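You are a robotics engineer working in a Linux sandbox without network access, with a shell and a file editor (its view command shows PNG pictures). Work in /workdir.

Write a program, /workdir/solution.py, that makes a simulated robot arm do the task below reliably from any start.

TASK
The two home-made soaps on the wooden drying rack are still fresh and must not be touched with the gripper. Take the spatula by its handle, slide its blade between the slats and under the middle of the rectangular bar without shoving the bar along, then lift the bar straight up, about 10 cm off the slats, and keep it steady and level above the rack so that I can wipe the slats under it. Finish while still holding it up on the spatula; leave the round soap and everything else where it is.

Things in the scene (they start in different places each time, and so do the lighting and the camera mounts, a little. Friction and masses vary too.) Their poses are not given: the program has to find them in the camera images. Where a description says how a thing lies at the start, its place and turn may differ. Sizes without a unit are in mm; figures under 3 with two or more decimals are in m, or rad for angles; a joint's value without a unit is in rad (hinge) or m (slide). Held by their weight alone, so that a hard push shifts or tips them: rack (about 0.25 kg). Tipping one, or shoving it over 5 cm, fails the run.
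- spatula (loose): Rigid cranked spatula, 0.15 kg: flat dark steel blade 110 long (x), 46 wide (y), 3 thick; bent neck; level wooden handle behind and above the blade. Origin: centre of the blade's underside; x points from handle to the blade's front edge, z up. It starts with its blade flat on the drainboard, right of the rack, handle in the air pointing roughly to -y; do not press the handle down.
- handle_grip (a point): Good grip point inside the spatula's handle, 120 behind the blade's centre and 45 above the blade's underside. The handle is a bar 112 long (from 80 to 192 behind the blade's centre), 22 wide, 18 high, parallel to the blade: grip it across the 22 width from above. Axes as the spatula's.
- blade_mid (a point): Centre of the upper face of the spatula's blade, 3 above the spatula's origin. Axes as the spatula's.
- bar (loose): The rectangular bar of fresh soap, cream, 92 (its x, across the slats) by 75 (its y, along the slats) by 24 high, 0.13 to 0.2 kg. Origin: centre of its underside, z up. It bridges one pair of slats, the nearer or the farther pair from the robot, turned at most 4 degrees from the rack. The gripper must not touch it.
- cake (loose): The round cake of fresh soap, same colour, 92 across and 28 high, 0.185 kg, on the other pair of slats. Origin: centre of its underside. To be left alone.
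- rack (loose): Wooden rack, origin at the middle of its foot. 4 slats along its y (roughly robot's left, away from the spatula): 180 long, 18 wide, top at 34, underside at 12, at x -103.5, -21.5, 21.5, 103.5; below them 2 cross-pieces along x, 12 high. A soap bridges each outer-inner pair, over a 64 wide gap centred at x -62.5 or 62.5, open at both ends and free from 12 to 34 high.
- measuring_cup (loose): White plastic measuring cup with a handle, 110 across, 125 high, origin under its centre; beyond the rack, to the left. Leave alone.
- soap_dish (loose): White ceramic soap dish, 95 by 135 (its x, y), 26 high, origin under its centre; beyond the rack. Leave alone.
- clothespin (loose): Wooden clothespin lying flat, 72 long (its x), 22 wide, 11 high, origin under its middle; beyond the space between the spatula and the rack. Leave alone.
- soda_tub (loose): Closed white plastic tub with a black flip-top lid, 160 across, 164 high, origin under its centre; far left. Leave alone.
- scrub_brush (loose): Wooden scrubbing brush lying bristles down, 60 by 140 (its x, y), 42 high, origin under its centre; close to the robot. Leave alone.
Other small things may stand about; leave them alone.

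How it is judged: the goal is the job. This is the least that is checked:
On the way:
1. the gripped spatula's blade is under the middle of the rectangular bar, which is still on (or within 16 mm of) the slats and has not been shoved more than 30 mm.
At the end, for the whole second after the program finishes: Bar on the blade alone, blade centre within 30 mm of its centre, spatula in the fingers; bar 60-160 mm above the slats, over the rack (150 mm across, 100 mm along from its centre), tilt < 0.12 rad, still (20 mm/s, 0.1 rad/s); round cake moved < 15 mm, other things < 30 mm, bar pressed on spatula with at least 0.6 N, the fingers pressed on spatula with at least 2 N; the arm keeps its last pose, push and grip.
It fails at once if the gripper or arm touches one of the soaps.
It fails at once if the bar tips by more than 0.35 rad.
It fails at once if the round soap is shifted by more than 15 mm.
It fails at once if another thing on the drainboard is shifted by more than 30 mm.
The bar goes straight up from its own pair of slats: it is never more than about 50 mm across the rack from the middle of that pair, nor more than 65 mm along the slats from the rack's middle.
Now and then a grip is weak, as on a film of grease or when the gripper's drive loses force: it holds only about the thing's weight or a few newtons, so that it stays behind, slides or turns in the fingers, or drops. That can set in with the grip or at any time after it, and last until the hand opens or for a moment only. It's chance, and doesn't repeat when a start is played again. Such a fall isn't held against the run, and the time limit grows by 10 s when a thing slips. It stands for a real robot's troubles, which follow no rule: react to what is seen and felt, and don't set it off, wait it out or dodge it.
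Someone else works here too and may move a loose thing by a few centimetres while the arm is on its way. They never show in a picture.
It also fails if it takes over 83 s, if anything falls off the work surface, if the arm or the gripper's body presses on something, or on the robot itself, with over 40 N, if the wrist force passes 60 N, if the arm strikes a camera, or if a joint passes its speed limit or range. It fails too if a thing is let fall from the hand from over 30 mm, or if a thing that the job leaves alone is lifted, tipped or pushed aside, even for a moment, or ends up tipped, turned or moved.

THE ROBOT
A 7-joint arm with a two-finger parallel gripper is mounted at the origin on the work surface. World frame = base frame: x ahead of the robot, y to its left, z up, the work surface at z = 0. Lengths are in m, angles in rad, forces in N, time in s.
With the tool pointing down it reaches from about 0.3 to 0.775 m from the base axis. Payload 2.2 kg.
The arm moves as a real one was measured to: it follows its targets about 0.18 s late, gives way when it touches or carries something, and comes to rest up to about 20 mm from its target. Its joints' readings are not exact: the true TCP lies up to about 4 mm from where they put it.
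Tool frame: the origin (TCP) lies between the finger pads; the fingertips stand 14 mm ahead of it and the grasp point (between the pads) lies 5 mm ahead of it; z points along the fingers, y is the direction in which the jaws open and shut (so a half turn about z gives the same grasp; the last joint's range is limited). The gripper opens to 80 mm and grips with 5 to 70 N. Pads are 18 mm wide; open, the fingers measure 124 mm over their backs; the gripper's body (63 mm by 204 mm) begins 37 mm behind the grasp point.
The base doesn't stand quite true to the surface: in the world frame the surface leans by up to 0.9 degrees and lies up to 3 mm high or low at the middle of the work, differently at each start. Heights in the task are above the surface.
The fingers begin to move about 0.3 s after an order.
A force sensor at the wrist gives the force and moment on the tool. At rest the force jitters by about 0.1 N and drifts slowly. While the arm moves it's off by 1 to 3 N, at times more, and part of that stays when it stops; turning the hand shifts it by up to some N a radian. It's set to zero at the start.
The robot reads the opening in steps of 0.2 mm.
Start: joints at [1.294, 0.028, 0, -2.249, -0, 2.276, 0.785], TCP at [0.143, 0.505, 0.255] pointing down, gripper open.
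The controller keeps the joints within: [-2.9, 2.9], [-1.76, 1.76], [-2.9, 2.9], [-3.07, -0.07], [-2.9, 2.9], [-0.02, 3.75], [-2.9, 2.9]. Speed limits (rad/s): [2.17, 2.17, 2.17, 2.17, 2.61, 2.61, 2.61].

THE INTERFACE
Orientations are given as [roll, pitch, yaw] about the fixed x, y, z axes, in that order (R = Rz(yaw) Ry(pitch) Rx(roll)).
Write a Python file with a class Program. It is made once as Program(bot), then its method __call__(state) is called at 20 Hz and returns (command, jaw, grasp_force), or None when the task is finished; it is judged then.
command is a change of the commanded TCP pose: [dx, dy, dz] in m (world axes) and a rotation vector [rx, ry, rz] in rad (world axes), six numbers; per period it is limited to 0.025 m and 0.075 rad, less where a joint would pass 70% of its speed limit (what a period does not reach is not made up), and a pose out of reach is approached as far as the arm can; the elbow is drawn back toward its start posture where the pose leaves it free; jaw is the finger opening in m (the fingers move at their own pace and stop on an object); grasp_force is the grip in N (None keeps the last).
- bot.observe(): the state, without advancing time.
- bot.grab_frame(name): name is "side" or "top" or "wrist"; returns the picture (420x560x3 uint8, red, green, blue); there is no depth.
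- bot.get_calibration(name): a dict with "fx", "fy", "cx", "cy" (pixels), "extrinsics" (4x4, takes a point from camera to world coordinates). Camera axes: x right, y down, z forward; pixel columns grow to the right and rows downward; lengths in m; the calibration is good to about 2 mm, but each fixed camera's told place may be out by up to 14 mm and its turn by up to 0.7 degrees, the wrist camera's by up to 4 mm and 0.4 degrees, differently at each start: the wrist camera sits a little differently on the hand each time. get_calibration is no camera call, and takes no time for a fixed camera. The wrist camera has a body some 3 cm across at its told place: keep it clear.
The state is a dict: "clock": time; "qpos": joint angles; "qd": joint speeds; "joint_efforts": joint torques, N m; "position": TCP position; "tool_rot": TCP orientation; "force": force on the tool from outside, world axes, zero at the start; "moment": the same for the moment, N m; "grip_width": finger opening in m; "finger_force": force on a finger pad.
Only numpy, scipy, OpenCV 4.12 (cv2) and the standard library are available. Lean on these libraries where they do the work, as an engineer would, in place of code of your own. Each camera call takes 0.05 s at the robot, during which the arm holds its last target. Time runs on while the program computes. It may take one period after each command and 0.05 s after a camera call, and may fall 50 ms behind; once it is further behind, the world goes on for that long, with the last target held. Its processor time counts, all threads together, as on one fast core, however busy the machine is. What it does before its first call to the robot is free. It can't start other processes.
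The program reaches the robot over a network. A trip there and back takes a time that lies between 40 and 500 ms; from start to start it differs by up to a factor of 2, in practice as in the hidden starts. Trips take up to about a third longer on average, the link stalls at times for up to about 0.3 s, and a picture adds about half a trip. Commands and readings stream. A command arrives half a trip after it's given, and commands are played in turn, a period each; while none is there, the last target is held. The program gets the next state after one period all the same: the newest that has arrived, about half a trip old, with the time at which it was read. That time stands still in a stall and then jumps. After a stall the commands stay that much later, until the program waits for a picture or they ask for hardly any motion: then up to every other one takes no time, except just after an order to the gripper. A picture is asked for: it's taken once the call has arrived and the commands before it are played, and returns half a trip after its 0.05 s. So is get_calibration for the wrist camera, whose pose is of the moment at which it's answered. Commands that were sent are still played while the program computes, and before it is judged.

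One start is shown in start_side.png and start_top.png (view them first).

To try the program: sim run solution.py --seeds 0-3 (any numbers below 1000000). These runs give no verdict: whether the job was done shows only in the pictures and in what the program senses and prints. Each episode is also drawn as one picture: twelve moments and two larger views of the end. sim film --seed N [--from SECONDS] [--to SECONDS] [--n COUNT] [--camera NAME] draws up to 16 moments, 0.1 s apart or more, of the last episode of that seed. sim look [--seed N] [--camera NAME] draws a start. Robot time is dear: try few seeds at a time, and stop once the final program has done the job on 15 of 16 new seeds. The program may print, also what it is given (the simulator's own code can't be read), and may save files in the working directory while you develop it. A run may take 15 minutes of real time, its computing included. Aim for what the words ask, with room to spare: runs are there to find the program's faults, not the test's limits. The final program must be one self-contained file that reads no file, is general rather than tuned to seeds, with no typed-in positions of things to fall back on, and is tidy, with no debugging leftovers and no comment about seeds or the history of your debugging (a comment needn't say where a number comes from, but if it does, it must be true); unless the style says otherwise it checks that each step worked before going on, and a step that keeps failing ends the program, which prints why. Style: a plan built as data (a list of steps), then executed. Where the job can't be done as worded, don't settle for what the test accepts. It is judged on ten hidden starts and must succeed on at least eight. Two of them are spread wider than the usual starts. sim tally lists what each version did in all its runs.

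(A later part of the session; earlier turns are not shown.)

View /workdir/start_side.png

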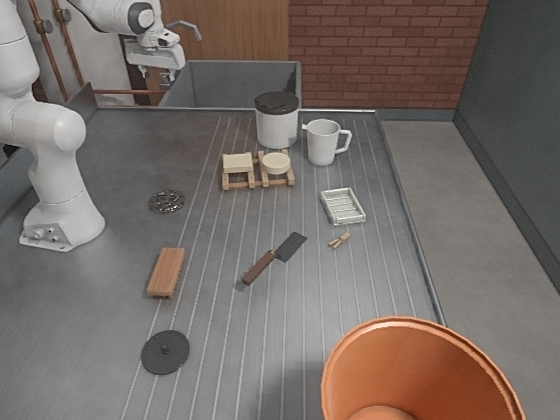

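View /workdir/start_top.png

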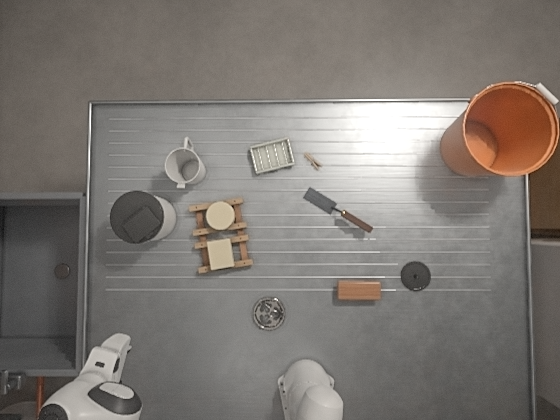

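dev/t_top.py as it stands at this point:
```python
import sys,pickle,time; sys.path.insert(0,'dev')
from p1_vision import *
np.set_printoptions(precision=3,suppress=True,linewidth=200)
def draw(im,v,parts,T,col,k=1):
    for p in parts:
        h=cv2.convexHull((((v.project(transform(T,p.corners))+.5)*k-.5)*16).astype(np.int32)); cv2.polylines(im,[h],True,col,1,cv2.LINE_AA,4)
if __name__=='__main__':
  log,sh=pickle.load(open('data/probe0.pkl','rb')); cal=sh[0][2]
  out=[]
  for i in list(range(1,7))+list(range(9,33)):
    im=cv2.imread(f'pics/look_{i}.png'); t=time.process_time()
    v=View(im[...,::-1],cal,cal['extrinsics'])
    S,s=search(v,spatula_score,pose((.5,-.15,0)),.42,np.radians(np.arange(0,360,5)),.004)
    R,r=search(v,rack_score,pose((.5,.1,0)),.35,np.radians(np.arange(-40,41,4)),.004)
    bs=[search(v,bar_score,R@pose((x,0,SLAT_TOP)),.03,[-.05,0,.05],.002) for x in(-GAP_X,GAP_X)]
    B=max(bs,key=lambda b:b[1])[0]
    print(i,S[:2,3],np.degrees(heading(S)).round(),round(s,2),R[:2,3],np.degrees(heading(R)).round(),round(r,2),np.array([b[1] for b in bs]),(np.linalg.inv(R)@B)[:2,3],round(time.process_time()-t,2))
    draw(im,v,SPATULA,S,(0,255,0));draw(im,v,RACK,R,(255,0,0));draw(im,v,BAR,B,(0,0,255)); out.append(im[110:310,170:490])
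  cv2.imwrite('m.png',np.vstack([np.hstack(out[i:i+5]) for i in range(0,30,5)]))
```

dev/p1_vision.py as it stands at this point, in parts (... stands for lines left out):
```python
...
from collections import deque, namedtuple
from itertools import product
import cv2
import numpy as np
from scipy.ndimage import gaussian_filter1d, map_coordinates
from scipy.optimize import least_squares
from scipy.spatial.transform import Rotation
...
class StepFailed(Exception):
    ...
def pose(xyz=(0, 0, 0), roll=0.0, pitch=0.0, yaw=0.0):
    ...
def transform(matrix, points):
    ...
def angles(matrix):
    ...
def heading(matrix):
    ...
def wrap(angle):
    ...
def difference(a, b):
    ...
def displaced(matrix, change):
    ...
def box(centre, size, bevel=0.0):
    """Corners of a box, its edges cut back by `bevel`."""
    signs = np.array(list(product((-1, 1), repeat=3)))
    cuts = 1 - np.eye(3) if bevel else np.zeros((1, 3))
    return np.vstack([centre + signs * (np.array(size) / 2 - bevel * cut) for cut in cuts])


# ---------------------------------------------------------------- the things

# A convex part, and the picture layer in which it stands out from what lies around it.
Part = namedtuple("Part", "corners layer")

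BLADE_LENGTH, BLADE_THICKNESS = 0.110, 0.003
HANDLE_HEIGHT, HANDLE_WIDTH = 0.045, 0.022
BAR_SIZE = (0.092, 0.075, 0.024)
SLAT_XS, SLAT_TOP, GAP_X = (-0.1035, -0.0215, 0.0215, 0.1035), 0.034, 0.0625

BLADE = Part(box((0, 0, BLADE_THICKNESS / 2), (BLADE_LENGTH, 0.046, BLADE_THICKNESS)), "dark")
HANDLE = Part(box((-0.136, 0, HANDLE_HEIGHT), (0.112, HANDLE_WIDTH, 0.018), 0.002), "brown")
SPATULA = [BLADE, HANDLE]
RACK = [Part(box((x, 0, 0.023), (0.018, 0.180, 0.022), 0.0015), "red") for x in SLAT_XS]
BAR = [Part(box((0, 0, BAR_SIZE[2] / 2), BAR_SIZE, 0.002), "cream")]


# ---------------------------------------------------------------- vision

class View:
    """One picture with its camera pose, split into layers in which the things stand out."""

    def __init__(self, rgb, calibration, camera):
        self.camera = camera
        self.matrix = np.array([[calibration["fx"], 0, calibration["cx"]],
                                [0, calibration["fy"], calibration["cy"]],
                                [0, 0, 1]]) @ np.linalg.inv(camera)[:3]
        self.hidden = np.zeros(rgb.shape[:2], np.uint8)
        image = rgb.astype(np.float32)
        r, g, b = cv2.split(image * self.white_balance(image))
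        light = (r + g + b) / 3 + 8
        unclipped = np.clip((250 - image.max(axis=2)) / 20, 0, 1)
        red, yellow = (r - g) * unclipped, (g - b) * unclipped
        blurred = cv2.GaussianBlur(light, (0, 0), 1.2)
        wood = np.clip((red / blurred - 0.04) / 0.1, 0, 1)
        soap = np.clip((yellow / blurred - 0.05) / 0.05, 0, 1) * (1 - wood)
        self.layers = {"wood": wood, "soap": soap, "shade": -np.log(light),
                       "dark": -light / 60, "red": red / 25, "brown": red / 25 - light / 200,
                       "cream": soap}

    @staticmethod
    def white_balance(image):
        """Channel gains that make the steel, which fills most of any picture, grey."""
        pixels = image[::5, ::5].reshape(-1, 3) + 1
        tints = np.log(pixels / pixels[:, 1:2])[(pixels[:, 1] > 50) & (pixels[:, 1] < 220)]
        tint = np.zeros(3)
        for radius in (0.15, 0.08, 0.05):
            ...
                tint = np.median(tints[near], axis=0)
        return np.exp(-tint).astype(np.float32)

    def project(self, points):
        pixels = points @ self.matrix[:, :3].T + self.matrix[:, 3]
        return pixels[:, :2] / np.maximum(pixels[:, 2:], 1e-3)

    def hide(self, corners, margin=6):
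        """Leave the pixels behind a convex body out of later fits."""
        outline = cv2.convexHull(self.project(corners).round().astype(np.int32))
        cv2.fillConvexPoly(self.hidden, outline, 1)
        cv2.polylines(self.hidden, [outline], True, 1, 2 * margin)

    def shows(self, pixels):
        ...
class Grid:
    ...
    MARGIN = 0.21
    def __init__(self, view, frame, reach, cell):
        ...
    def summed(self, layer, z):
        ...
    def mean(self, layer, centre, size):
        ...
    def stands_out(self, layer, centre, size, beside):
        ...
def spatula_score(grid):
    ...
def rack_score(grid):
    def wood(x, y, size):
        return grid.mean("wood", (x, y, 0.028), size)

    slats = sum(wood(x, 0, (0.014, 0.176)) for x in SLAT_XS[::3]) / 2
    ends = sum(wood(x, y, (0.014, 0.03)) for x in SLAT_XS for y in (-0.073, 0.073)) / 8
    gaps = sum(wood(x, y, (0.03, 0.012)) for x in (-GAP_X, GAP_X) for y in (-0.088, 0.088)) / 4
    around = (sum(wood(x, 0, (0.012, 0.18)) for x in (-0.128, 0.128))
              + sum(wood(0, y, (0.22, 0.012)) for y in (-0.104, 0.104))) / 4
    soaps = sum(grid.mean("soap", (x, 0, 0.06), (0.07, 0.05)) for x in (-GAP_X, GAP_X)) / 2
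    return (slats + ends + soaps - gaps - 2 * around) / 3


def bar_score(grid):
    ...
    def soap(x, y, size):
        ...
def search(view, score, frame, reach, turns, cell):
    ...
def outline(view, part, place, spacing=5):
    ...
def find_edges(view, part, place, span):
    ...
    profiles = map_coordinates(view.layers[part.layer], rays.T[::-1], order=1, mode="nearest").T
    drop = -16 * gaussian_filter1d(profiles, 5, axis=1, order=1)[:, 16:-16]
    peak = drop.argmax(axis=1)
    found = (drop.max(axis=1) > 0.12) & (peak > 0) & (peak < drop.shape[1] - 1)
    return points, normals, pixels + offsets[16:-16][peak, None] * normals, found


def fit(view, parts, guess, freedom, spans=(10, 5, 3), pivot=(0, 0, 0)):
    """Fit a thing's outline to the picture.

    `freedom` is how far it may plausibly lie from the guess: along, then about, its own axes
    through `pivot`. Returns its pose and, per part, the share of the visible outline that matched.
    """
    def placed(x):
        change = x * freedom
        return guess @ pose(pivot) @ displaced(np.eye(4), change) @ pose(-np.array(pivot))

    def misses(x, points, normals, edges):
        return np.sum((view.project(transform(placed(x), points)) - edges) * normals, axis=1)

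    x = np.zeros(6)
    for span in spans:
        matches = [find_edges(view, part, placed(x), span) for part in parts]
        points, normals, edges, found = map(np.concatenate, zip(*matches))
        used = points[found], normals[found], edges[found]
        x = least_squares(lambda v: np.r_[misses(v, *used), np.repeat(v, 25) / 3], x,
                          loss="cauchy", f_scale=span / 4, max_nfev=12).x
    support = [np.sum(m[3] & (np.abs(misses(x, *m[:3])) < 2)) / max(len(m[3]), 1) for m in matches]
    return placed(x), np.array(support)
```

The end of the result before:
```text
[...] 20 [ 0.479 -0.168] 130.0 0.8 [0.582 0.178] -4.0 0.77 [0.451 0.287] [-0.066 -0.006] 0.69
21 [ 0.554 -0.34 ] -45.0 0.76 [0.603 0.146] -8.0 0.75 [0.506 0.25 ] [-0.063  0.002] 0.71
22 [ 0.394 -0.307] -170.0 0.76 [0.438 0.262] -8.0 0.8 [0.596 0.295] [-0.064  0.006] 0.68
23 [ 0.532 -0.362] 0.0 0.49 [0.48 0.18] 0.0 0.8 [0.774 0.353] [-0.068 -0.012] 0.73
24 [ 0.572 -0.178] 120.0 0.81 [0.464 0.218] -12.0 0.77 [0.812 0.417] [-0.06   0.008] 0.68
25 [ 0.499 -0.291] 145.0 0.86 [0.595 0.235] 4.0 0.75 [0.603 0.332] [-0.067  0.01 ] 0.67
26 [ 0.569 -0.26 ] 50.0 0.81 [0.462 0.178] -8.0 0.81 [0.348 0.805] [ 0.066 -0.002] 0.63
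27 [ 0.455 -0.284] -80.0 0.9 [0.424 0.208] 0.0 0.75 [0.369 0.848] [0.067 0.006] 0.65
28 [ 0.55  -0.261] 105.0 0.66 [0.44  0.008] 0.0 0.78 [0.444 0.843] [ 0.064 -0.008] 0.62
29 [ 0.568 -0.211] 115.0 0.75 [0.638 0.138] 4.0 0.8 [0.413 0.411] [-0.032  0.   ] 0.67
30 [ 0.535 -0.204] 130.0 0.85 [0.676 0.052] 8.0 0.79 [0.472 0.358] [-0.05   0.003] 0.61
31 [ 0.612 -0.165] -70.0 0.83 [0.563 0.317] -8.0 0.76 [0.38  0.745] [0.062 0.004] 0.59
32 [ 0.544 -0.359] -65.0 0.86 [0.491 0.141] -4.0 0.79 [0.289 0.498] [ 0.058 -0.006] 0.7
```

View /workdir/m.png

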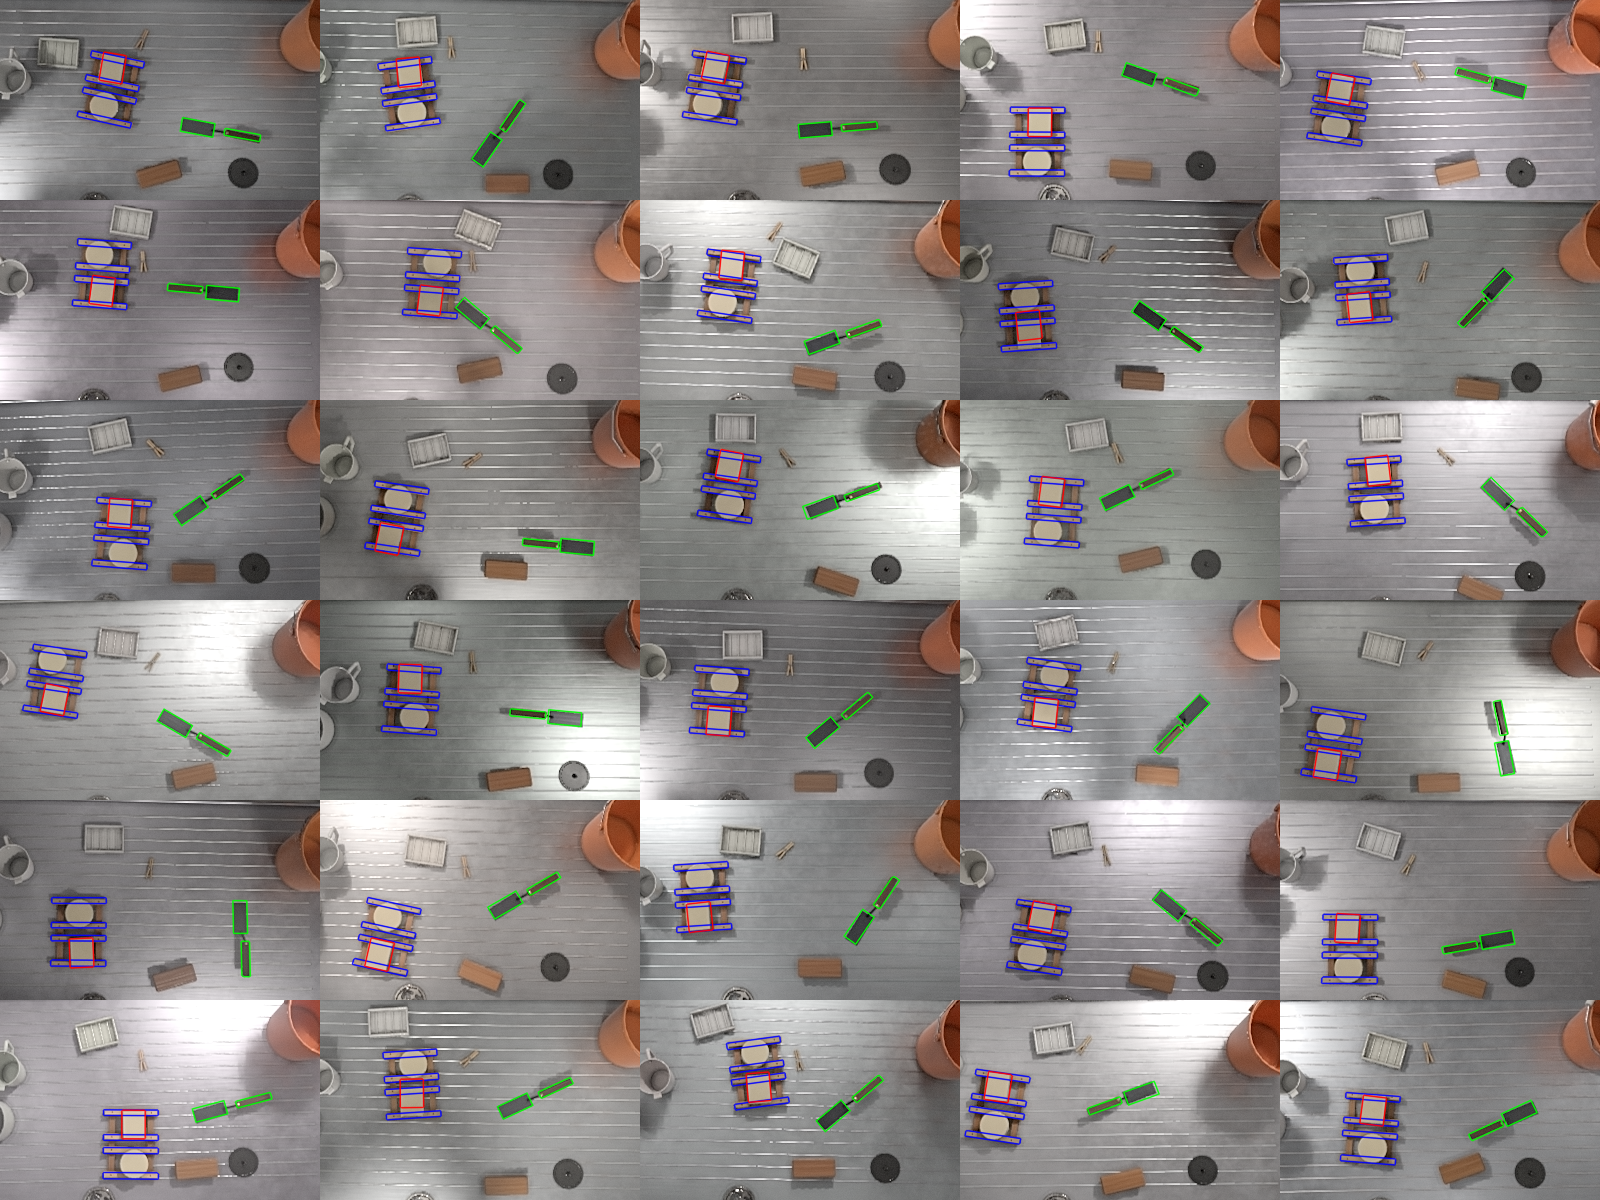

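```bash
cd /workdir; cat > dev/t2.py <<'E'
from t_top import *
log,sh=pickle.load(open('data/probe0.pkl','rb')); cal=sh[0][2]
for i in list(range(1,7))+list(range(9,33)):
    im=cv2.imread(f'pics/look_{i}.png')[...,::-1]
    v=View(im,cal,cal['extrinsics']); R,r=search(v,rack_score,pose((.5,.1,0)),.35,np.radians(np.arange(-16,17,4)),.004)
    f=cv2.GaussianBlur(im.astype(np.float32)*v.white_balance(im.astype(np.float32)),(0,0),.7); o=[]
    for p in [(.0625,0,.06),(-.0625,0,.06),(.0215,.05,.034),(-.1035,-.05,.034)]:
        u=v.project(transform(R,[p]))[0].round().astype(int); c=f[u[1],u[0]]; l=c.mean()+8; o+=[l/100,(c[0]-c[1])/l,(c[1]-c[2])/l]
    print(i,np.array(o))
out=[]
S0=None
for k in (6,7,8):
    n,im,c,st=sh[k]; v=View(im,c,c['extrinsics']); t=time.process_time()
    S,s=search(v,spatula_score,pose((.49,-.22,0),yaw=1.4),.07,np.radians(np.arange(-30,31,3)),.002); t1=time.process_time()
    F,sup=fit(v,SPATULA,S,np.array([.01,.01,.005,.01,.01,.05]))
    print(S[:3,3],s,F[:3,3]*1000,angles(F),sup,t1-t,time.process_time()-t1)
    b=cv2.resize(im[...,::-1],None,fx=1.6,fy=1.6,interpolation=cv2.INTER_CUBIC); draw(b,v,SPATULA,F,(0,255,0),1.6); out.append(b)
n,im,c,st=sh[3]; v=View(im,c,c['extrinsics'])
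R,r=search(v,rack_score,pose((.62,.07,0)),.07,np.radians(np.arange(-30,31,3)),.002)
F,sup=fit(v,RACK,R,np.array([.01,.01,.005,.01,.01,.05]));print(R[:3,3],r,F[:3,3]*1000,angles(F),sup)
b=cv2.resize(im[...,::-1],None,fx=1.6,fy=1.6,interpolation=cv2.INTER_CUBIC); draw(b,v,RACK,F,(0,255,0),1.6); out.append(b)
cv2.imwrite('m.png',np.vstack([np.hstack(out[:2]),np.hstack(out[2:])]))
E
python3 dev/t2.py
```

View /workdir/m.png

```text
1 [1.53  0.071 0.14  1.569 0.069 0.137 1.346 0.145 0.161 1.303 0.205 0.172]
2 [1.788 0.079 0.136 1.833 0.076 0.135 1.757 0.168 0.182 1.539 0.177 0.19 ]
3 [1.761 0.051 0.127 1.767 0.05  0.127 1.488 0.131 0.169 1.468 0.17  0.19 ]
4 [1.898 0.032 0.144 1.886 0.032 0.144 1.791 0.117 0.181 1.221 0.134 0.196]
5 [1.624 0.039 0.172 1.542 0.039 0.173 1.219 0.118 0.203 1.253 0.166 0.229]
6 [1.658 0.033 0.171 1.69  0.032 0.172 1.418 0.117 0.223 1.144 0.115 0.207]
9 [1.631 0.032 0.154 1.492 0.031 0.149 1.439 0.12  0.175 1.249 0.128 0.164]
10 [2.057 0.056 0.108 2.009 0.061 0.114 1.886 0.148 0.15  1.585 0.192 0.184]
11 [1.39  0.078 0.167 1.387 0.076 0.169 1.255 0.175 0.193 1.085 0.191 0.201]
12 [1.734 0.079 0.131 1.76  0.077 0.131 1.539 0.187 0.162 1.384 0.213 0.177]
13 [1.69  0.066 0.161 1.707 0.066 0.157 1.625 0.102 0.163 1.204 0.184 0.213]
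14 [1.603 0.064 0.137 1.481 0.068 0.137 1.392 0.172 0.181 1.399 0.178 0.176]
15 [1.621 0.086 0.113 1.611 0.085 0.115 0.706 0.211 0.23  1.109 0.204 0.181]
16 [1.763 0.085 0.105 1.77  0.083 0.103 1.583 0.124 0.118 1.461 0.181 0.154]
17 [1.954 0.054 0.148 1.925 0.056 0.15  1.728 0.122 0.178 1.628 0.133 0.184]
18 [1.738 0.054 0.124 1.747 0.056 0.124 0.988 0.147 0.167 1.269 0.106 0.144]
19 [1.493 0.091 0.115 1.489 0.093 0.116 1.144 0.132 0.141 1.096 0.199 0.192]
20 [1.652 0.063 0.139 1.686 0.062 0.134 1.513 0.14  0.167 1.196 0.14  0.163]
21 [1.636 0.082 0.146 1.767 0.078 0.144 1.518 0.134 0.18  1.461 0.149 0.199]
22 [1.564 0.069 0.12  1.508 0.071 0.121 0.933 0.149 0.166 1.178 0.216 0.183]
23 [1.477 0.057 0.157 1.493 0.056 0.159 1.26  0.135 0.199 1.458 0.078 0.152]
24 [2.001 0.049 0.122 1.952 0.048 0.119 1.725 0.132 0.15  1.648 0.123 0.128]
25 [1.797 0.072 0.134 1.735 0.077 0.141 1.715 0.138 0.167 1.514 0.166 0.181]
26 [1.613 0.044 0.167 1.605 0.047 0.17  1.307 0.104 0.202 1.206 0.159 0.254]
27 [1.738 0.047 0.138 1.698 0.049 0.14  1.545 0.104 0.171 1.176 0.149 0.2  ]
28 [2.004 0.038 0.145 1.96  0.037 0.149 1.924 0.126 0.163 1.783 0.118 0.16 ]
29 [1.828 0.068 0.14  1.671 0.071 0.139 1.603 0.171 0.205 1.338 0.151 0.18 ]
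30 [1.857 0.07  0.128 1.794 0.072 0.128 1.418 0.151 0.163 1.395 0.179 0.189]
31 [1.825 0.052 0.132 1.805 0.054 0.136 1.126 0.122 0.192 1.453 0.143 0.192]
32 [1.735 0.074 0.158 1.734 0.072 0.159 1.585 0.161 0.183 0.809 0.186 0.22 ]
[ 0.488 -0.232  0.   ] 0.9083265066146851 [ 495.557 -234.006   -5.607] [ 0.001 -0.006  1.346] [0.878 0.958] 0.121962817 0.04198400800000002
[ 0.495 -0.225  0.   ] 0.9067720174789429 [ 490.709 -228.14    -1.45 ] [ 0.01  -0.001  1.335] [0.888 1.   ] 0.1014116989999998 0.04844103300000002
[ 0.493 -0.212  0.   ] 0.7749543786048889 [ 494.694 -217.288   -2.007] [ 0.002 -0.004  1.334] [0.709 0.857] 0.11491920400000044 0.04418189699999964
[0.616 0.06  0.   ] 0.7012757658958435 [617.28   54.7     6.602] [-0.007 -0.005 -0.204] [0.724 0.384 0.608 0.   ]
```

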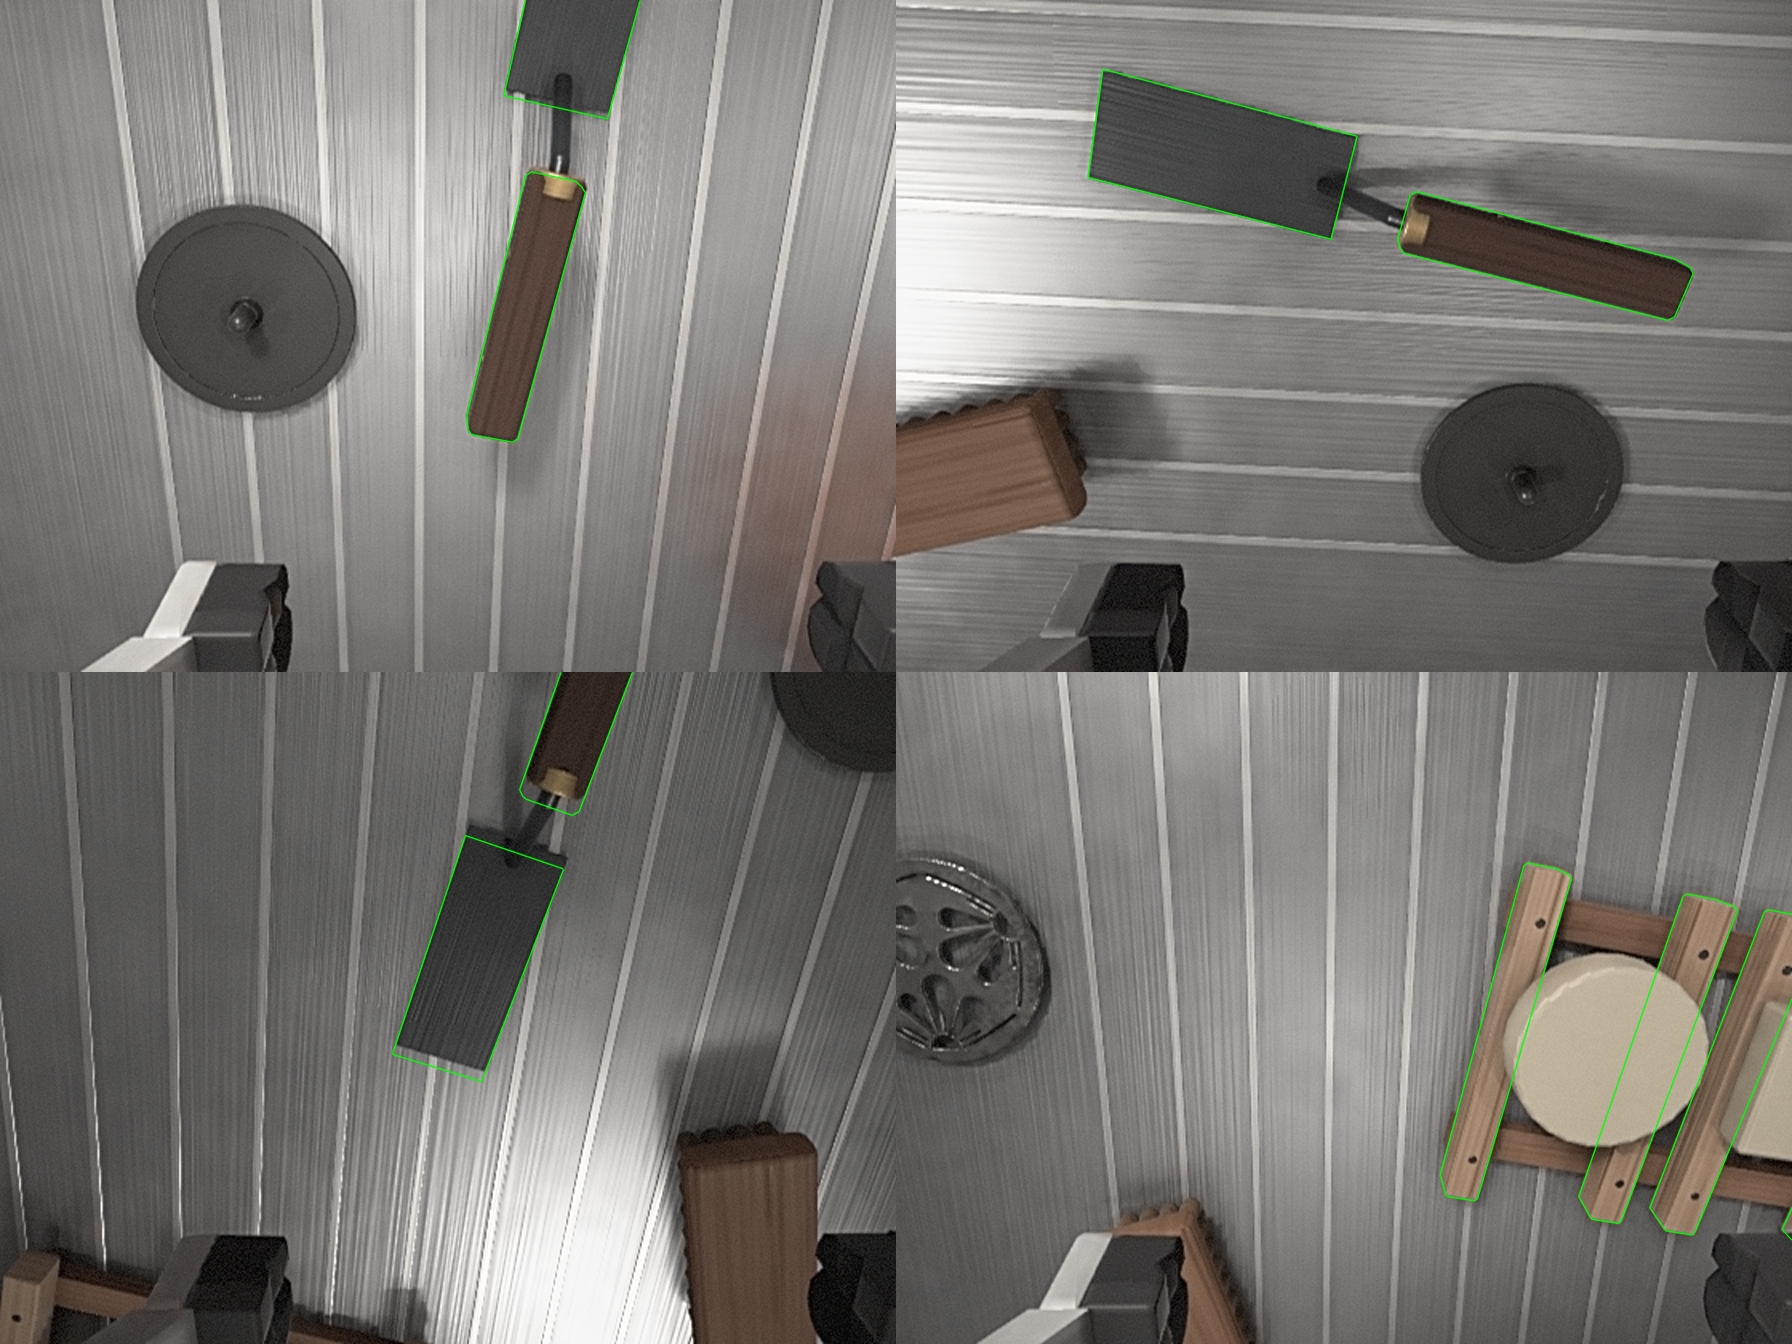

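```bash
cd /workdir; cat > dev/t3.py <<'E'
import pickle,numpy as np,cv2
from scipy.ndimage import gaussian_filter
log,sh=pickle.load(open('data/probe0.pkl','rb'))
def trace(g,y0,x0,y1):
    P=[];x=x0;sl=0
    for y in range(y0,y1,4):
        xi=int(round(x+sl*4)); seg=g[y,xi-3:xi+4]
        if len(seg)<7: break
        k=seg.argmax(); k=min(max(k,1),5); d=(seg[k-1]-seg[k+1])/(2*(seg[k-1]-2*seg[k]+seg[k+1])); x=xi-3+k+np.clip(d,-1,1); P.append((y,x))
        if len(P)>5: sl=np.polyfit(*np.array(P).T,1)[0]
    P=np.array(P); c=np.polyfit((P[:,0]-P[:,0].mean())/(np.ptp(P[:,0])/2),P[:,1],2); return c,len(P),np.std(np.polyval(c,(P[:,0]-P[:,0].mean())/(np.ptp(P[:,0])/2))-P[:,1])
for k,y1 in((3,345),(6,345),(8,345)):
    g=sh[k][1].mean(2); g=gaussian_filter(g,1.5)-gaussian_filter(g,6)
    from scipy.signal import find_peaks
    for x in find_peaks(g[4],height=6,distance=20)[0]: print(k,x,*trace(g,4,x,y1))
g=sh[7][1].mean(2).T; g=gaussian_filter(g,1.5)-gaussian_filter(g,6)
for x in find_peaks(g[4],height=2,distance=20)[0]: print(7,x,*trace(g,4,x,556))
E
python3 dev/t3.py
```

```text
3 103 [ -0.20414993  16.98363279 120.52195743] 86 0.08022906355790406
3 160 [ -0.9607694   10.27461453 171.18111923] 86 0.5066190593839806
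3 217 [-2.75279761e-02  4.23415398e+00  2.21192846e+02] 86 0.07695890918021386
3 274 [ 5.84169753e-02 -2.06946360e+00  2.71301503e+02] 86 0.08105032157692124
3 329 [ -0.7845351   -8.2096704  321.44799043] 86 0.12449021170632765
3 385 [ -9.47001963 -19.56584057 372.30049179] 86 2.29929713465851
3 441 [ 2.73113252e-01 -1.08727657e+01  4.26746504e+02] 86 2.7624788284882014
3 496 [  1.4079263  -16.69840352 475.67062463] 86 3.7406195133003783
3 551 [-16.92583413 -48.77971329 516.72055368] 86 3.670103526801482
6 68 [-5.40734754  8.85585763 83.0054542 ] 86 2.896990795398796
6 133 [  9.58245965  12.53708016 140.33000761] 86 3.4406019188937917
6 198 [-14.49716236  -7.9647979  202.60736926] 86 4.812340787218089
6 263 [  0.33894998  -0.63152665 261.9305442 ] 86 0.14946947604741442
6 325 [  2.88101429 -14.54337496 304.43943453] 86 3.8643031683283793
6 402 [  5.01043788 -17.95145695 374.8468762 ] 86 1.6462802331175637
6 453 [ 3.53684548e-02 -2.18060070e+01  4.31365515e+02] 86 0.13029938122928647
6 516 [-2.45157577e-02 -2.93522565e+01  4.87257586e+02] 86 0.13782658592529848
8 39 [-0.54204895 12.49857415 51.65712803] 86 0.31270774562976883
8 104 [ -0.17404069   4.17659591 108.25503262] 86 0.34344667611689383
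8 169 [  0.41468698  -4.16265785 164.61510684] 86 0.2430972896457912
8 234 [  0.95613653 -12.16854265 221.03997638] 86 0.24454244121022864
8 299 [ -1.10060315 -42.08178071 263.28150597] 86 3.5340565683204423
8 346 [  1.68281768 -36.16981369 306.2960472 ] 86 3.0336526252688825
8 395 [ 14.38354336 -43.60549594 338.14474924] 86 1.2904787313199406
8 428 [-3.80085219e-01 -3.58018376e+01  3.93054345e+02] 86 0.17125633800164383
8 473 [ -0.93550704 -37.72370756 435.93704777] 86 0.735797418788623
Traceback (most recent call last):
  File "/workdir/dev/t3.py", line 17, in <module>
    for x in find_peaks(g[4],height=2,distance=20)[0]: print(7,x,*trace(g,4,x,556))
                                                                  ~~~~~^^^^^^^^^^^
  File "/workdir/dev/t3.py", line 11, in trace
    P=np.array(P); c=np.polyfit((P[:,0]-P[:,0].mean())/(np.ptp(P[:,0])/2),P[:,1],2); return c,len(P),np.std(np.polyval(c,(P[:,0]-P[:,0].mean())/(np.ptp(P[:,0])/2))-P[:,1])
                                 ~^^^^^
IndexError: too many indices for array: array is 1-dimensional, but 2 were indexed
```

```bash
cd /workdir; python3 - <<'E'
s=open('dev/p1_vision.py').read()
old=s[s.index("        blurred = cv2.GaussianBlur(light"):s.index("    @staticmethod\n    def white_balance")]
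new='''        self.tint = np.dstack([red, yellow]) / cv2.GaussianBlur(light, (0, 0), 1.2)[..., None]
        self.layers = {"wood": np.clip((self.tint[..., 0] - 0.04) / 0.1, 0, 1),
                       "warm": np.clip((self.tint[..., 1] - 0.04) / 0.06, 0, 1),
                       "shade": -np.log(light), "dark": -light / 60,
                       "red": red / 25, "brown": red / 25 - light / 200}

'''
s=s.replace(old,new)
s=s.replace('''    def hide(self''','''    def learn_soap(self, points):
        """Add a layer for the soaps' colour in this light, sampled at points on their tops."""
        pixels = self.project(points)
        pixels = pixels[self.shows(pixels)].astype(int)
        if not len(pixels):
            raise StepFailed("the soaps are out of sight")
        colour = np.median(self.tint[pixels[:, 1], pixels[:, 0]], axis=0)
        self.layers["soap"] = np.clip(1.5 - np.linalg.norm(self.tint - colour, axis=2) / 0.04, 0, 1)

    def hide(self''')
s=s.replace('''grid.mean("soap", (x, 0, 0.06), (0.07, 0.05))''','''grid.mean("warm", (x, 0, 0.06), (0.07, 0.05))''').replace('0.002), "cream")','0.002), "soap")')
s=s.replace("spans=(10, 5, 3)","spans=(18, 10, 5, 3)")
s+='''

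def seen_spatula(view, guess, reach, turns):
    """The spatula lying on the drainboard near a guess."""
    rough, score = search(view, spatula_score, guess, reach, turns, 0.002)
    spatula, support = fit(view, SPATULA, rough, LYING)
    if score < 0.2 or support.min() < 0.5:
        raise StepFailed("the spatula is not lying flat where it was expected")
    return spatula


def soap_tops(rack):
    return transform(rack, [(side * GAP_X + x, y, SLAT_TOP + BAR_SIZE[2]) for side, x, y in
                            product((-1, 1), np.linspace(-0.03, 0.03, 5), (-0.015, 0, 0.015))])


def seen_bar(view, rack):
    """The bar on whichever pair of slats its shape fits better."""
    view.learn_soap(soap_tops(rack))
    bar, score = max((search(view, bar_score, rack @ pose((x, 0, SLAT_TOP)), 0.04, (-0.05, 0, 0.05), 0.002)
                      for x in (-GAP_X, GAP_X)), key=lambda result: result[1])
    if score < 0.6:
        raise StepFailed("no rectangular bar is to be seen on the rack")
    return bar


# ---------------------------------------------------------------- the arm

PERIOD = 0.05
GRASP_DEPTH = 0.005       # from the TCP to the middle of the pads
WRIST_LIMIT = 2.78        # how far the last joint may be turned
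LEVER = np.array([1, 1, 1, 0.16, 0.16, 0.16])   # weighs a turn by what it does at the blade's tip


def wrist_angle(tool):
    """The last joint's angle for a hand that points down."""
    return wrap(np.arctan2(tool[1, 3], tool[0, 3]) + np.pi / 4 - heading(tool))


def to_polar(tool):
    """Coordinates in which a straight line keeps clear of the base and of the wrist's end stops."""
    x, y, z = tool[:3, 3]
    roll, pitch, _ = angles(tool)
    return np.array([np.hypot(x, y), np.arctan2(y, x), z, wrap(roll - np.pi), pitch, wrist_angle(tool)])


def from_polar(coordinates):
    radius, bearing, z, roll, pitch, wrist = coordinates
    return pose((radius * np.cos(bearing), radius * np.sin(bearing), z),
                roll + np.pi, pitch, bearing + np.pi / 4 - wrist)


def feasible(tool, radius=0.775):
    """The nearest pose within the wrist's range and the given reach."""
    polar = to_polar(tool)
    polar[0] = np.clip(polar[0], 0.3, radius)
    polar[5] = np.clip(polar[5], -WRIST_LIMIT, WRIST_LIMIT)
    return from_polar(polar)


class Arm:
    """Motion and sensing. Whatever takes time is a generator of commands, one per period."""

    def __init__(self, bot):
        self.bot = bot
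        self.state = bot.observe()
        asked = self.state["clock"]
        self.calibrations = {name: bot.get_calibration(name) for name in ("top", "wrist")}
        self.state = bot.observe()
        trip = np.clip(self.state["clock"] - asked, 0.04, 0.6)
        self.lag = round((trip + 0.2) / PERIOD)     # periods from a command to the sight of its effect
        self.mount = np.linalg.inv(self.tool) @ self.calibrations["wrist"]["extrinsics"]
        self.target = self.sent = self.tool
        self.trim = np.zeros(6)                     # added to the target, as the arm stops short of it
        self.history = deque([(self.target, self.trim)] * (self.lag + 9), maxlen=self.lag + 9)
        self.jaw, self.grip_force = 0.08, 70.0

    @property
    def tool(self):
        return pose(self.state["position"], *self.state["tool_rot"])

    @property
    def wrench(self):
        return np.r_[self.state["force"], self.state["moment"]]

    def look(self, name):
        rgb = self.bot.grab_frame(name)
        self.state = self.bot.observe()
        self.history.extend([(self.target, self.trim)] * self.lag)
        calibration = self.calibrations[name]
        if name == "top":
            return View(rgb, calibration, np.array(calibration["extrinsics"]))
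        view = View(rgb, calibration, self.tool @ self.mount)
        for side in (-1, 1):
            finger = box((0, side * (self.state["grip_width"] / 2 + 0.013), -0.008), (0.024, 0.028, 0.046))
            view.hide(transform(self.tool, finger))
        return view

    def update_trim(self):
        """Integrate the miss from the path, less the corrections that are still on their way."""
        tool, past = self.tool, list(self.history)[:11]
        misses = [difference(target, tool) for target, _ in past[::2]]
        miss = min(misses, key=lambda m: np.linalg.norm(m * LEVER))
        on_its_way = self.trim - self.history[-self.lag][1]
        self.trim = np.clip(self.trim + 0.15 * (miss - on_its_way), -TRIM_LIMIT, TRIM_LIMIT)

    def command(self, trimmed=False):
        if trimmed:
            self.update_trim()
        self.history.append((self.target, self.trim))
        change = difference(displaced(self.target, self.trim), self.sent)
        change /= max(1, np.linalg.norm(change[:3]) / 0.024, np.linalg.norm(change[3:]) / 0.074)
        self.sent = displaced(self.sent, change)
        return change, self.jaw, self.grip_force

    def wait(self, seconds, trimmed=False):
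        for _ in range(round(seconds / PERIOD)):
            yield self.command(trimmed)

    def follow(self, path, seconds, trimmed=False):
        """Run along path(0..1), easing in and out."""
        count = max(round(seconds / PERIOD), 1)
        for i in range(1, count + 1):
            self.target = path((1 - np.cos(np.pi * i / count)) / 2)
            yield self.command(trimmed)

    def move(self, goal, speed, trimmed=False):
        start, end = to_polar(self.target), to_polar(goal)
        distance = np.linalg.norm(goal[:3, 3] - self.target[:3, 3])
        turn = max(abs(end[5] - start[5]), np.linalg.norm(difference(goal, self.target)[3:]))
        seconds = 0.4 + max(distance / speed, turn / min(5 * speed, 0.85))
        yield from self.follow(lambda share: from_polar(start + share * (end - start)), seconds, trimmed)

    def rest(self):
        """Wait until the arm has stopped."""
        yield from self.wait(self.lag * PERIOD)
        for _ in range(30):
            if np.abs(self.state["qd"]).max() < 0.04:
                return
            yield self.command()

    def settle(self, tolerance, patience=2.5):
        """Bring the hand to within `tolerance` of its target, or as near as it gets in time."""
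        for _ in range(round(patience / PERIOD)):
            miss = np.linalg.norm(difference(self.target, self.tool) * LEVER)
            if miss < tolerance and np.abs(self.state["qd"]).max() < 0.04:
                return
            yield self.command(trimmed=True)

    def guarded(self, motion, force, moment=np.inf):
        """Run a motion; stop where the hand is and fail if it meets resistance."""
        before = self.wrench
        for command in motion:
            yield command
            change = self.wrench - before
            if np.linalg.norm(change[:3]) > force or np.linalg.norm(change[3:]) > moment:
                self.target = self.tool
                raise StepFailed("the hand met resistance")

    def set_jaw(self, opening):
        """Move the fingers and wait until they have stopped."""
        self.jaw = opening
        yield from self.wait(self.lag * PERIOD + 0.25)
        widths = deque(maxlen=5)
        for _ in range(40):
            widths.append(self.state["grip_width"])
            if len(widths) == widths.maxlen and np.ptp(widths) < 0.0005:
                return
            yield self.command()


TRIM_LIMIT = np.array([0.025, 0.025, 0.025, 0.07, 0.07, 0.07])

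# ---------------------------------------------------------------- the job

# How far a thing may lie from a guess: along x, y, z and about them.
LYING = np.array([0.01, 0.01, 0.006, 0.01, 0.01, 0.05])
IN_HAND = np.array([0.005, 0.005, 0.005, 0.01, 0.05, 0.03])
ON_SLATS = np.array([0.01, 0.01, 0.0005, 0.002, 0.002, 0.05])

GRIP_POINT = (-0.105, 0, HANDLE_HEIGHT)     # near the handle's front, to keep the load's lever short
TOOL_ON_HANDLE = pose(GRIP_POINT, roll=np.pi) @ pose((0, 0, -GRASP_DEPTH))
OPEN = 0.064
CARRY_HEIGHT = 0.082      # of the blade: over the soaps, yet low should the grip give way
SLIDE_HEIGHT = 0.020      # of the blade: between the cross-pieces and the bar
ENTRY_PITCH = 0.25        # tip down, so that the blade's heel passes over things behind the rack
ENTRY_DEPTH = -0.011      # depths are those of the blade's tip past the bar's near edge
FULL_DEPTH = (BAR_SIZE[1] + BLADE_LENGTH) / 2 - 0.003
LIFT = 0.100
FAST, BRISK, SLOW, CREEP = 0.28, 0.14, 0.06, 0.03


class Slipped(StepFailed):
    """The spatula has moved in the fingers or has left them."""


def raised(matrix, height):
    return pose((0, 0, height)) @ matrix


def levelled(matrix):
    return pose(matrix[:3, 3], yaw=heading(matrix))


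class Job:
    """The steps, and what they have found out so far."""

    def __init__(self, arm):
        self.arm = arm
        self.spatula = self.rack = self.bar = None      # in the world
        self.grip = self.first_grip = None              # the spatula in the tool's frame
        self.depth = None                               # set while the blade is between the slats

    def tool_for(self, spatula):
        return spatula @ np.linalg.inv(self.grip)

    def lane(self):
        """The frame at the bar's near edge, mid-gap and at the rack's foot, with x along the slats."""
        x, y, _ = (np.linalg.inv(self.rack) @ self.bar)[:3, 3]
        return levelled(self.rack @ pose((np.sign(x) * GAP_X, y - BAR_SIZE[1] / 2, 0), yaw=np.pi / 2))

    def blade_at(self, depth):
        """The spatula on its way in: it enters tip down and comes level under the bar."""
        pitch = ENTRY_PITCH * np.clip((0.07 - depth) / 0.055, 0, 1)
        return self.lane() @ pose((0, 0, SLIDE_HEIGHT), pitch=pitch) @ pose((depth - BLADE_LENGTH / 2, 0, 0))

    def holding(self, motion):
        """Run a motion while feeling that the handle stays between the pads."""
        for command in motion:
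            yield command
            state = self.arm.state
            if abs(state["grip_width"] - HANDLE_WIDTH) > 0.005 or state["finger_force"] < 15:
                raise Slipped("the fingers have lost their hold")

    def check_grip(self):
        """Measure how the spatula lies in the fingers. Returns the picture, with the spatula masked."""
        view = self.arm.look("wrist")
        tool = self.arm.tool
        spatula, support = fit(view, SPATULA, tool @ self.grip, IN_HAND, pivot=GRIP_POINT)
        grip = np.linalg.inv(tool) @ spatula
        drift = np.linalg.norm(difference(grip, self.first_grip)[:3])
        if support.min() < 0.4 or drift > 0.012:
            raise Slipped("the spatula has shifted in the fingers")
        self.grip = grip
        for part in SPATULA:
            view.hide(transform(spatula, part.corners))
        return view

    def locate_things(self):
        yield from self.arm.rest()
        view = self.arm.look("top")
        below = pose((*view.camera[:2, 3], 0))
        self.rack, score = search(view, rack_score, below, 0.4, np.radians(range(-40, 41, 4)), 0.004)
        if score < 0.4:
            raise StepFailed("the rack is not to be seen")
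        self.find_spatula_from_above(view)

    def find_spatula_from_above(self, view):
        below = pose((*view.camera[:2, 3], 0))
        self.spatula, score = search(view, spatula_score, below, 0.56, np.radians(range(0, 360, 6)), 0.004)
        if score < 0.2:
            raise StepFailed("the spatula is not to be seen")

    def survey_rack(self):
        yield from self.arm.move(feasible(levelled(self.rack) @ pose((0.0145, 0.04, 0.28), np.pi, 0, np.pi / 2), 0.72), FAST)
        yield from self.arm.rest()
        view = self.arm.look("wrist")
        rough, score = search(view, rack_score, self.rack, 0.08, np.radians(range(-21, 22, 3)), 0.002)
        self.rack, support = fit(view, RACK, rough, LYING)
        if score < 0.4 or support.mean() < 0.35:
            raise StepFailed("the rack is not where it was expected")
        self.bar, _ = fit(view, BAR, seen_bar(view, self.rack), ON_SLATS)

    def inspect_spatula(self):
        self.arm.jaw = OPEN
        yield from self.arm.move(feasible(levelled(self.spatula) @ pose((-0.007, 0, 0.26), np.pi), 0.72), FAST)
        yield from self.arm.rest()
        self.spatula = seen_spatula(self.arm.look("wrist"), levelled(self.spatula), 0.08, np.radians(range(-30, 31, 3)))

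    def refit_spatula(self):
        spatula, support = fit(self.arm.look("wrist"), SPATULA, self.spatula, LYING / 2, pivot=GRIP_POINT)
        if support.min() < 0.5:
            raise StepFailed("the spatula has been moved")
        self.spatula = spatula

    def reach_handle(self):
        yield from self.arm.move(raised(levelled(self.spatula) @ TOOL_ON_HANDLE, 0.045), BRISK)
        yield from self.arm.settle(0.004, 1.5)
        self.refit_spatula()
        goal = levelled(self.spatula) @ TOOL_ON_HANDLE
        yield from self.arm.guarded(self.arm.move(goal, SLOW, trimmed=True), 7)
        yield from self.arm.guarded(self.arm.settle(0.002), 7)
        self.refit_spatula()

    def grip_handle(self):
        yield from self.arm.set_jaw(0)
        self.grip = self.first_grip = np.linalg.inv(self.arm.tool) @ self.spatula
        yield from self.holding(self.arm.wait(0.1))
        self.check_grip()
        self.first_grip = self.grip

    def raise_spatula(self):
        yield from self.holding(self.arm.move(raised(self.arm.target, 0.025), SLOW))
        yield from self.holding(self.arm.rest())
        self.check_grip()
        yield from self.holding(self.arm.move(raised(self.arm.target, CARRY_HEIGHT - 0.025), BRISK))

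    def carry_to_rack(self):
        behind = self.lane() @ pose((-0.14, 0, CARRY_HEIGHT))
        yield from self.holding(self.arm.move(self.tool_for(behind), FAST * 0.7))
        yield from self.holding(self.arm.rest())
        self.check_grip()

    def sight_gap(self):
        over = self.lane() @ pose((0.05, 0, CARRY_HEIGHT))
        yield from self.holding(self.arm.move(self.tool_for(over), BRISK))
        yield from self.holding(self.arm.rest())
        view = self.check_grip()
        rack, support = fit(view, RACK, self.rack, LYING / 2)
        view.learn_soap(soap_tops(rack))
        bar, bar_support = fit(view, BAR, rack @ np.linalg.inv(self.rack) @ self.bar, ON_SLATS)
        self.rack, self.bar = rack, bar

    def enter_gap(self):
        entry = self.tool_for(self.blade_at(ENTRY_DEPTH))
        yield from self.holding(self.arm.move(raised(entry, CARRY_HEIGHT - SLIDE_HEIGHT - 0.005), BRISK))
        yield from self.holding(self.arm.settle(0.003))
        self.check_grip()
        entry = self.tool_for(self.blade_at(ENTRY_DEPTH))
        self.depth = ENTRY_DEPTH
        yield from self.holding(self.arm.guarded(self.arm.move(entry, SLOW, trimmed=True), 6, 0.6))
        yield from self.holding(self.arm.settle(0.002))
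        self.check_grip()

    def slide_to(self, depth):
        start = self.depth

        def path(share):
            self.depth = start + share * (depth - start)
            return self.tool_for(self.blade_at(self.depth))
        yield from self.arm.follow(path, 0.4 + abs(depth - start) / CREEP, trimmed=True)

    def slide_under(self):
        for depth in (0.06, FULL_DEPTH):
            yield from self.holding(self.arm.guarded(self.slide_to(depth), 6, 0.6))
            yield from self.holding(self.arm.settle(0.002, 1.5))
            self.check_grip()

    def lift_bar(self):
        for height, speed in ((0.012, CREEP), (LIFT, SLOW)):
            rise = SLAT_TOP - BLADE_THICKNESS - SLIDE_HEIGHT + height
            yield from self.holding(self.arm.move(self.tool_for(raised(self.blade_at(FULL_DEPTH), rise)), speed, trimmed=True))
            yield from self.holding(self.arm.settle(0.003, 1.5))
            self.check_grip()

    def hold_steady(self):
        yield from self.holding(self.arm.wait(1))
        self.check_grip()


PLAN = [Job.locate_things, Job.survey_rack, Job.inspect_spatula, Job.reach_handle, Job.grip_handle,
        Job.raise_spatula, Job.carry_to_rack, Job.sight_gap, Job.enter_gap, Job.slide_under,
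        Job.lift_bar, Job.hold_steady]


class Program:
    def __init__(self, bot):
        self.arm = Arm(bot)
        self.job = Job(self.arm)
        self.commands = self.execute()

    def __call__(self, state):
        self.arm.state = state
        return next(self.commands, None)

    def execute(self):
        for step in PLAN:
            print(f"{self.arm.state['clock']:5.1f} s  {step.__name__}")
            try:
                yield from step(self.job)
            except StepFailed as reason:
                print("Stopped:", reason)
                return
'''
open('solution.py','w').write(s)
E
cat > dev/hooks.py <<'E'

# ---- development hooks
import pickle as _pk, os as _os, time as _time, traceback as _tb
np.set_printoptions(precision=3,suppress=True,linewidth=200)
_REC={'frames':[],'log':[],'fits':[]}
_fit=fit
def fit(view,parts,guess,freedom,*a,**k):
    T,s=_fit(view,parts,guess,freedom,*a,**k)
    name='spat' if parts is SPATULA else 'rack' if parts is RACK else 'bar' if parts is BAR else 'other'
    _REC['fits'].append((len(_REC['frames'])-1,name,guess,T,s,[p.corners for p in parts]))
    g=np.linalg.inv(_P.arm.tool)@T
    if VERB: print('      ',len(_REC['frames'])-1,name,(T[:3,3]*1e3).round(1),angles(T),'d',((T-guess)[:3,3]*1e3).round(1),'sup',s.round(2),*(('inhand',(g[:3,3]*1e3).round(1),wrap(angles(g)-[np.pi,0,0])) if name=='spat' and _P.arm.jaw<.01 else ()))
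    return T,s
VERB=_os.path.exists('dev/verbose')
_look=Arm.look
def _l(self,name):
    bot=self.bot
    class B:
        def grab_frame(s,n): s.im=bot.grab_frame(n); return s.im
        def observe(s): return bot.observe()
    self.bot=b=B(); v=_look(self,name); self.bot=bot
    _REC['frames'].append((name,b.im,self.calibrations[name],v.camera,dict(self.state))); return v
Arm.look=_l
_Prog=Program
class Program(_Prog):
    def __init__(s,bot):
        global _P; _P=s
        super().__init__(bot); print('lag',s.arm.lag,'mount',s.arm.mount[:3,3])
        s.name='data/run_%d.pkl'%(abs(s.arm.calibrations['top']['fx'])*1e4%1e6); print(s.name)
    def __call__(s,st):
        try: r=super().__call__(st)
        except Exception: print(_tb.format_exc()); r=None
        if r is not None and 'tamper' in globals(): r=tamper(s,st,r)
        _REC['log'].append((dict(st),s.arm.target,s.arm.trim,s.arm.sent,s.job.grip,s.job.depth))
        if r is None or len(_REC['frames'])!=getattr(s,'nf',0) and _os.path.exists('dev/often'):
            s.nf=len(_REC['frames']); _pk.dump(_REC,open(s.name,'wb'))
        return r
E
cat > dev/go.sh <<'E'
#!/bin/bash
# go.sh seeds [extra hook file]
cd /workdir; cat solution.py dev/hooks.py $2 > dev/devrun.py; sim run dev/devrun.py --seeds $1
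E
cat > dev/show.py <<'E'
import sys,pickle; sys.path.insert(0,'.')
from solution import *
R=pickle.load(open(sys.argv[1],'rb')); idx=[int(a) for a in sys.argv[2:]] or range(len(R['frames'])); out=[]
for i in idx:
    n,im,c,cam,st=R['frames'][i]; v=View(im,c,cam); b=im[...,::-1].copy()
    for f,name,g,T,s,parts in R['fits']:
        if f==i:
            for p in parts: cv2.polylines(b,[cv2.convexHull((np.clip(v.project(transform(T,p)),-5e3,5e3)*16).astype(np.int32))],True,{'spat':(0,255,0),'rack':(255,0,0)}.get(name,(0,0,255)),1,cv2.LINE_AA,4)
    cv2.putText(b,f"{i} t={st['clock']:.1f}",(5,20),0,.6,(0,255,255),2); out.append(b)
w=3 if len(out)<=9 else 4
while len(out)%w: out.append(out[0]*0)
cv2.imwrite('m.png',np.vstack([np.hstack(out[i:i+w]) for i in range(0,len(out),w)]))
E
chmod +x dev/go.sh; touch dev/verbose; time dev/go.sh 0
```

```text
seed 0: ran (20.17 s, 1.47 s of it while the program computed)
  peaks (forces smoothed over 0.04 s; joint_speed as a share of its limit): {'wrist_N': 1.11, 'joint_speed': 0.29}
  printed:
    lag 7 mount [ 0.072 -0.015 -0.078]
    data/run_584802.pkl
      0.1 s  locate_things
      0.9 s  survey_rack
           1 rack [616.1  59.7   5. ] [-0.01  -0.002 -0.207] d [1.4 0.7 5. ] sup [0.57 0.78 0.69 0.44]
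           1 bar [680.   60.3  38.7] [-0.01  -0.002 -0.178] d [-0.5 -2.6 -0.3] sup [0.94]
      6.7 s  inspect_spatula
           2 spat [ 492.  -232.    -0.2] [ 0.004 -0.001  1.339] d [ 0.8  1.8 -0.2] sup [1.   0.98]
      9.7 s  reach_handle
           3 spat [ 497.1 -228.8   -2.5] [ 0.005 -0.002  1.345] d [ 5.1  3.2 -2.3] sup [0.83 0.76]
           4 spat [ 498.7 -227.9   -4.2] [ 0.005 -0.002  1.348] d [ 1.6  0.9 -1.7] sup [0.58 0.63]
     16.6 s  grip_handle
           5 spat [ 498.5 -227.4   -3.8] [0.011 0.053 1.357] d [-0.2  0.5  0.5] sup [0.8  0.34] inhand [107.1  -0.6  51.1] [ 0.013 -0.053 -0.015]
    Stopped: the spatula has shifted in the fingers
seed 0 drawn, picture: /workdir/pics/film_2_0.png
1 run

real	1m17.275s
user	0m0.093s
sys	0m0.067s
```

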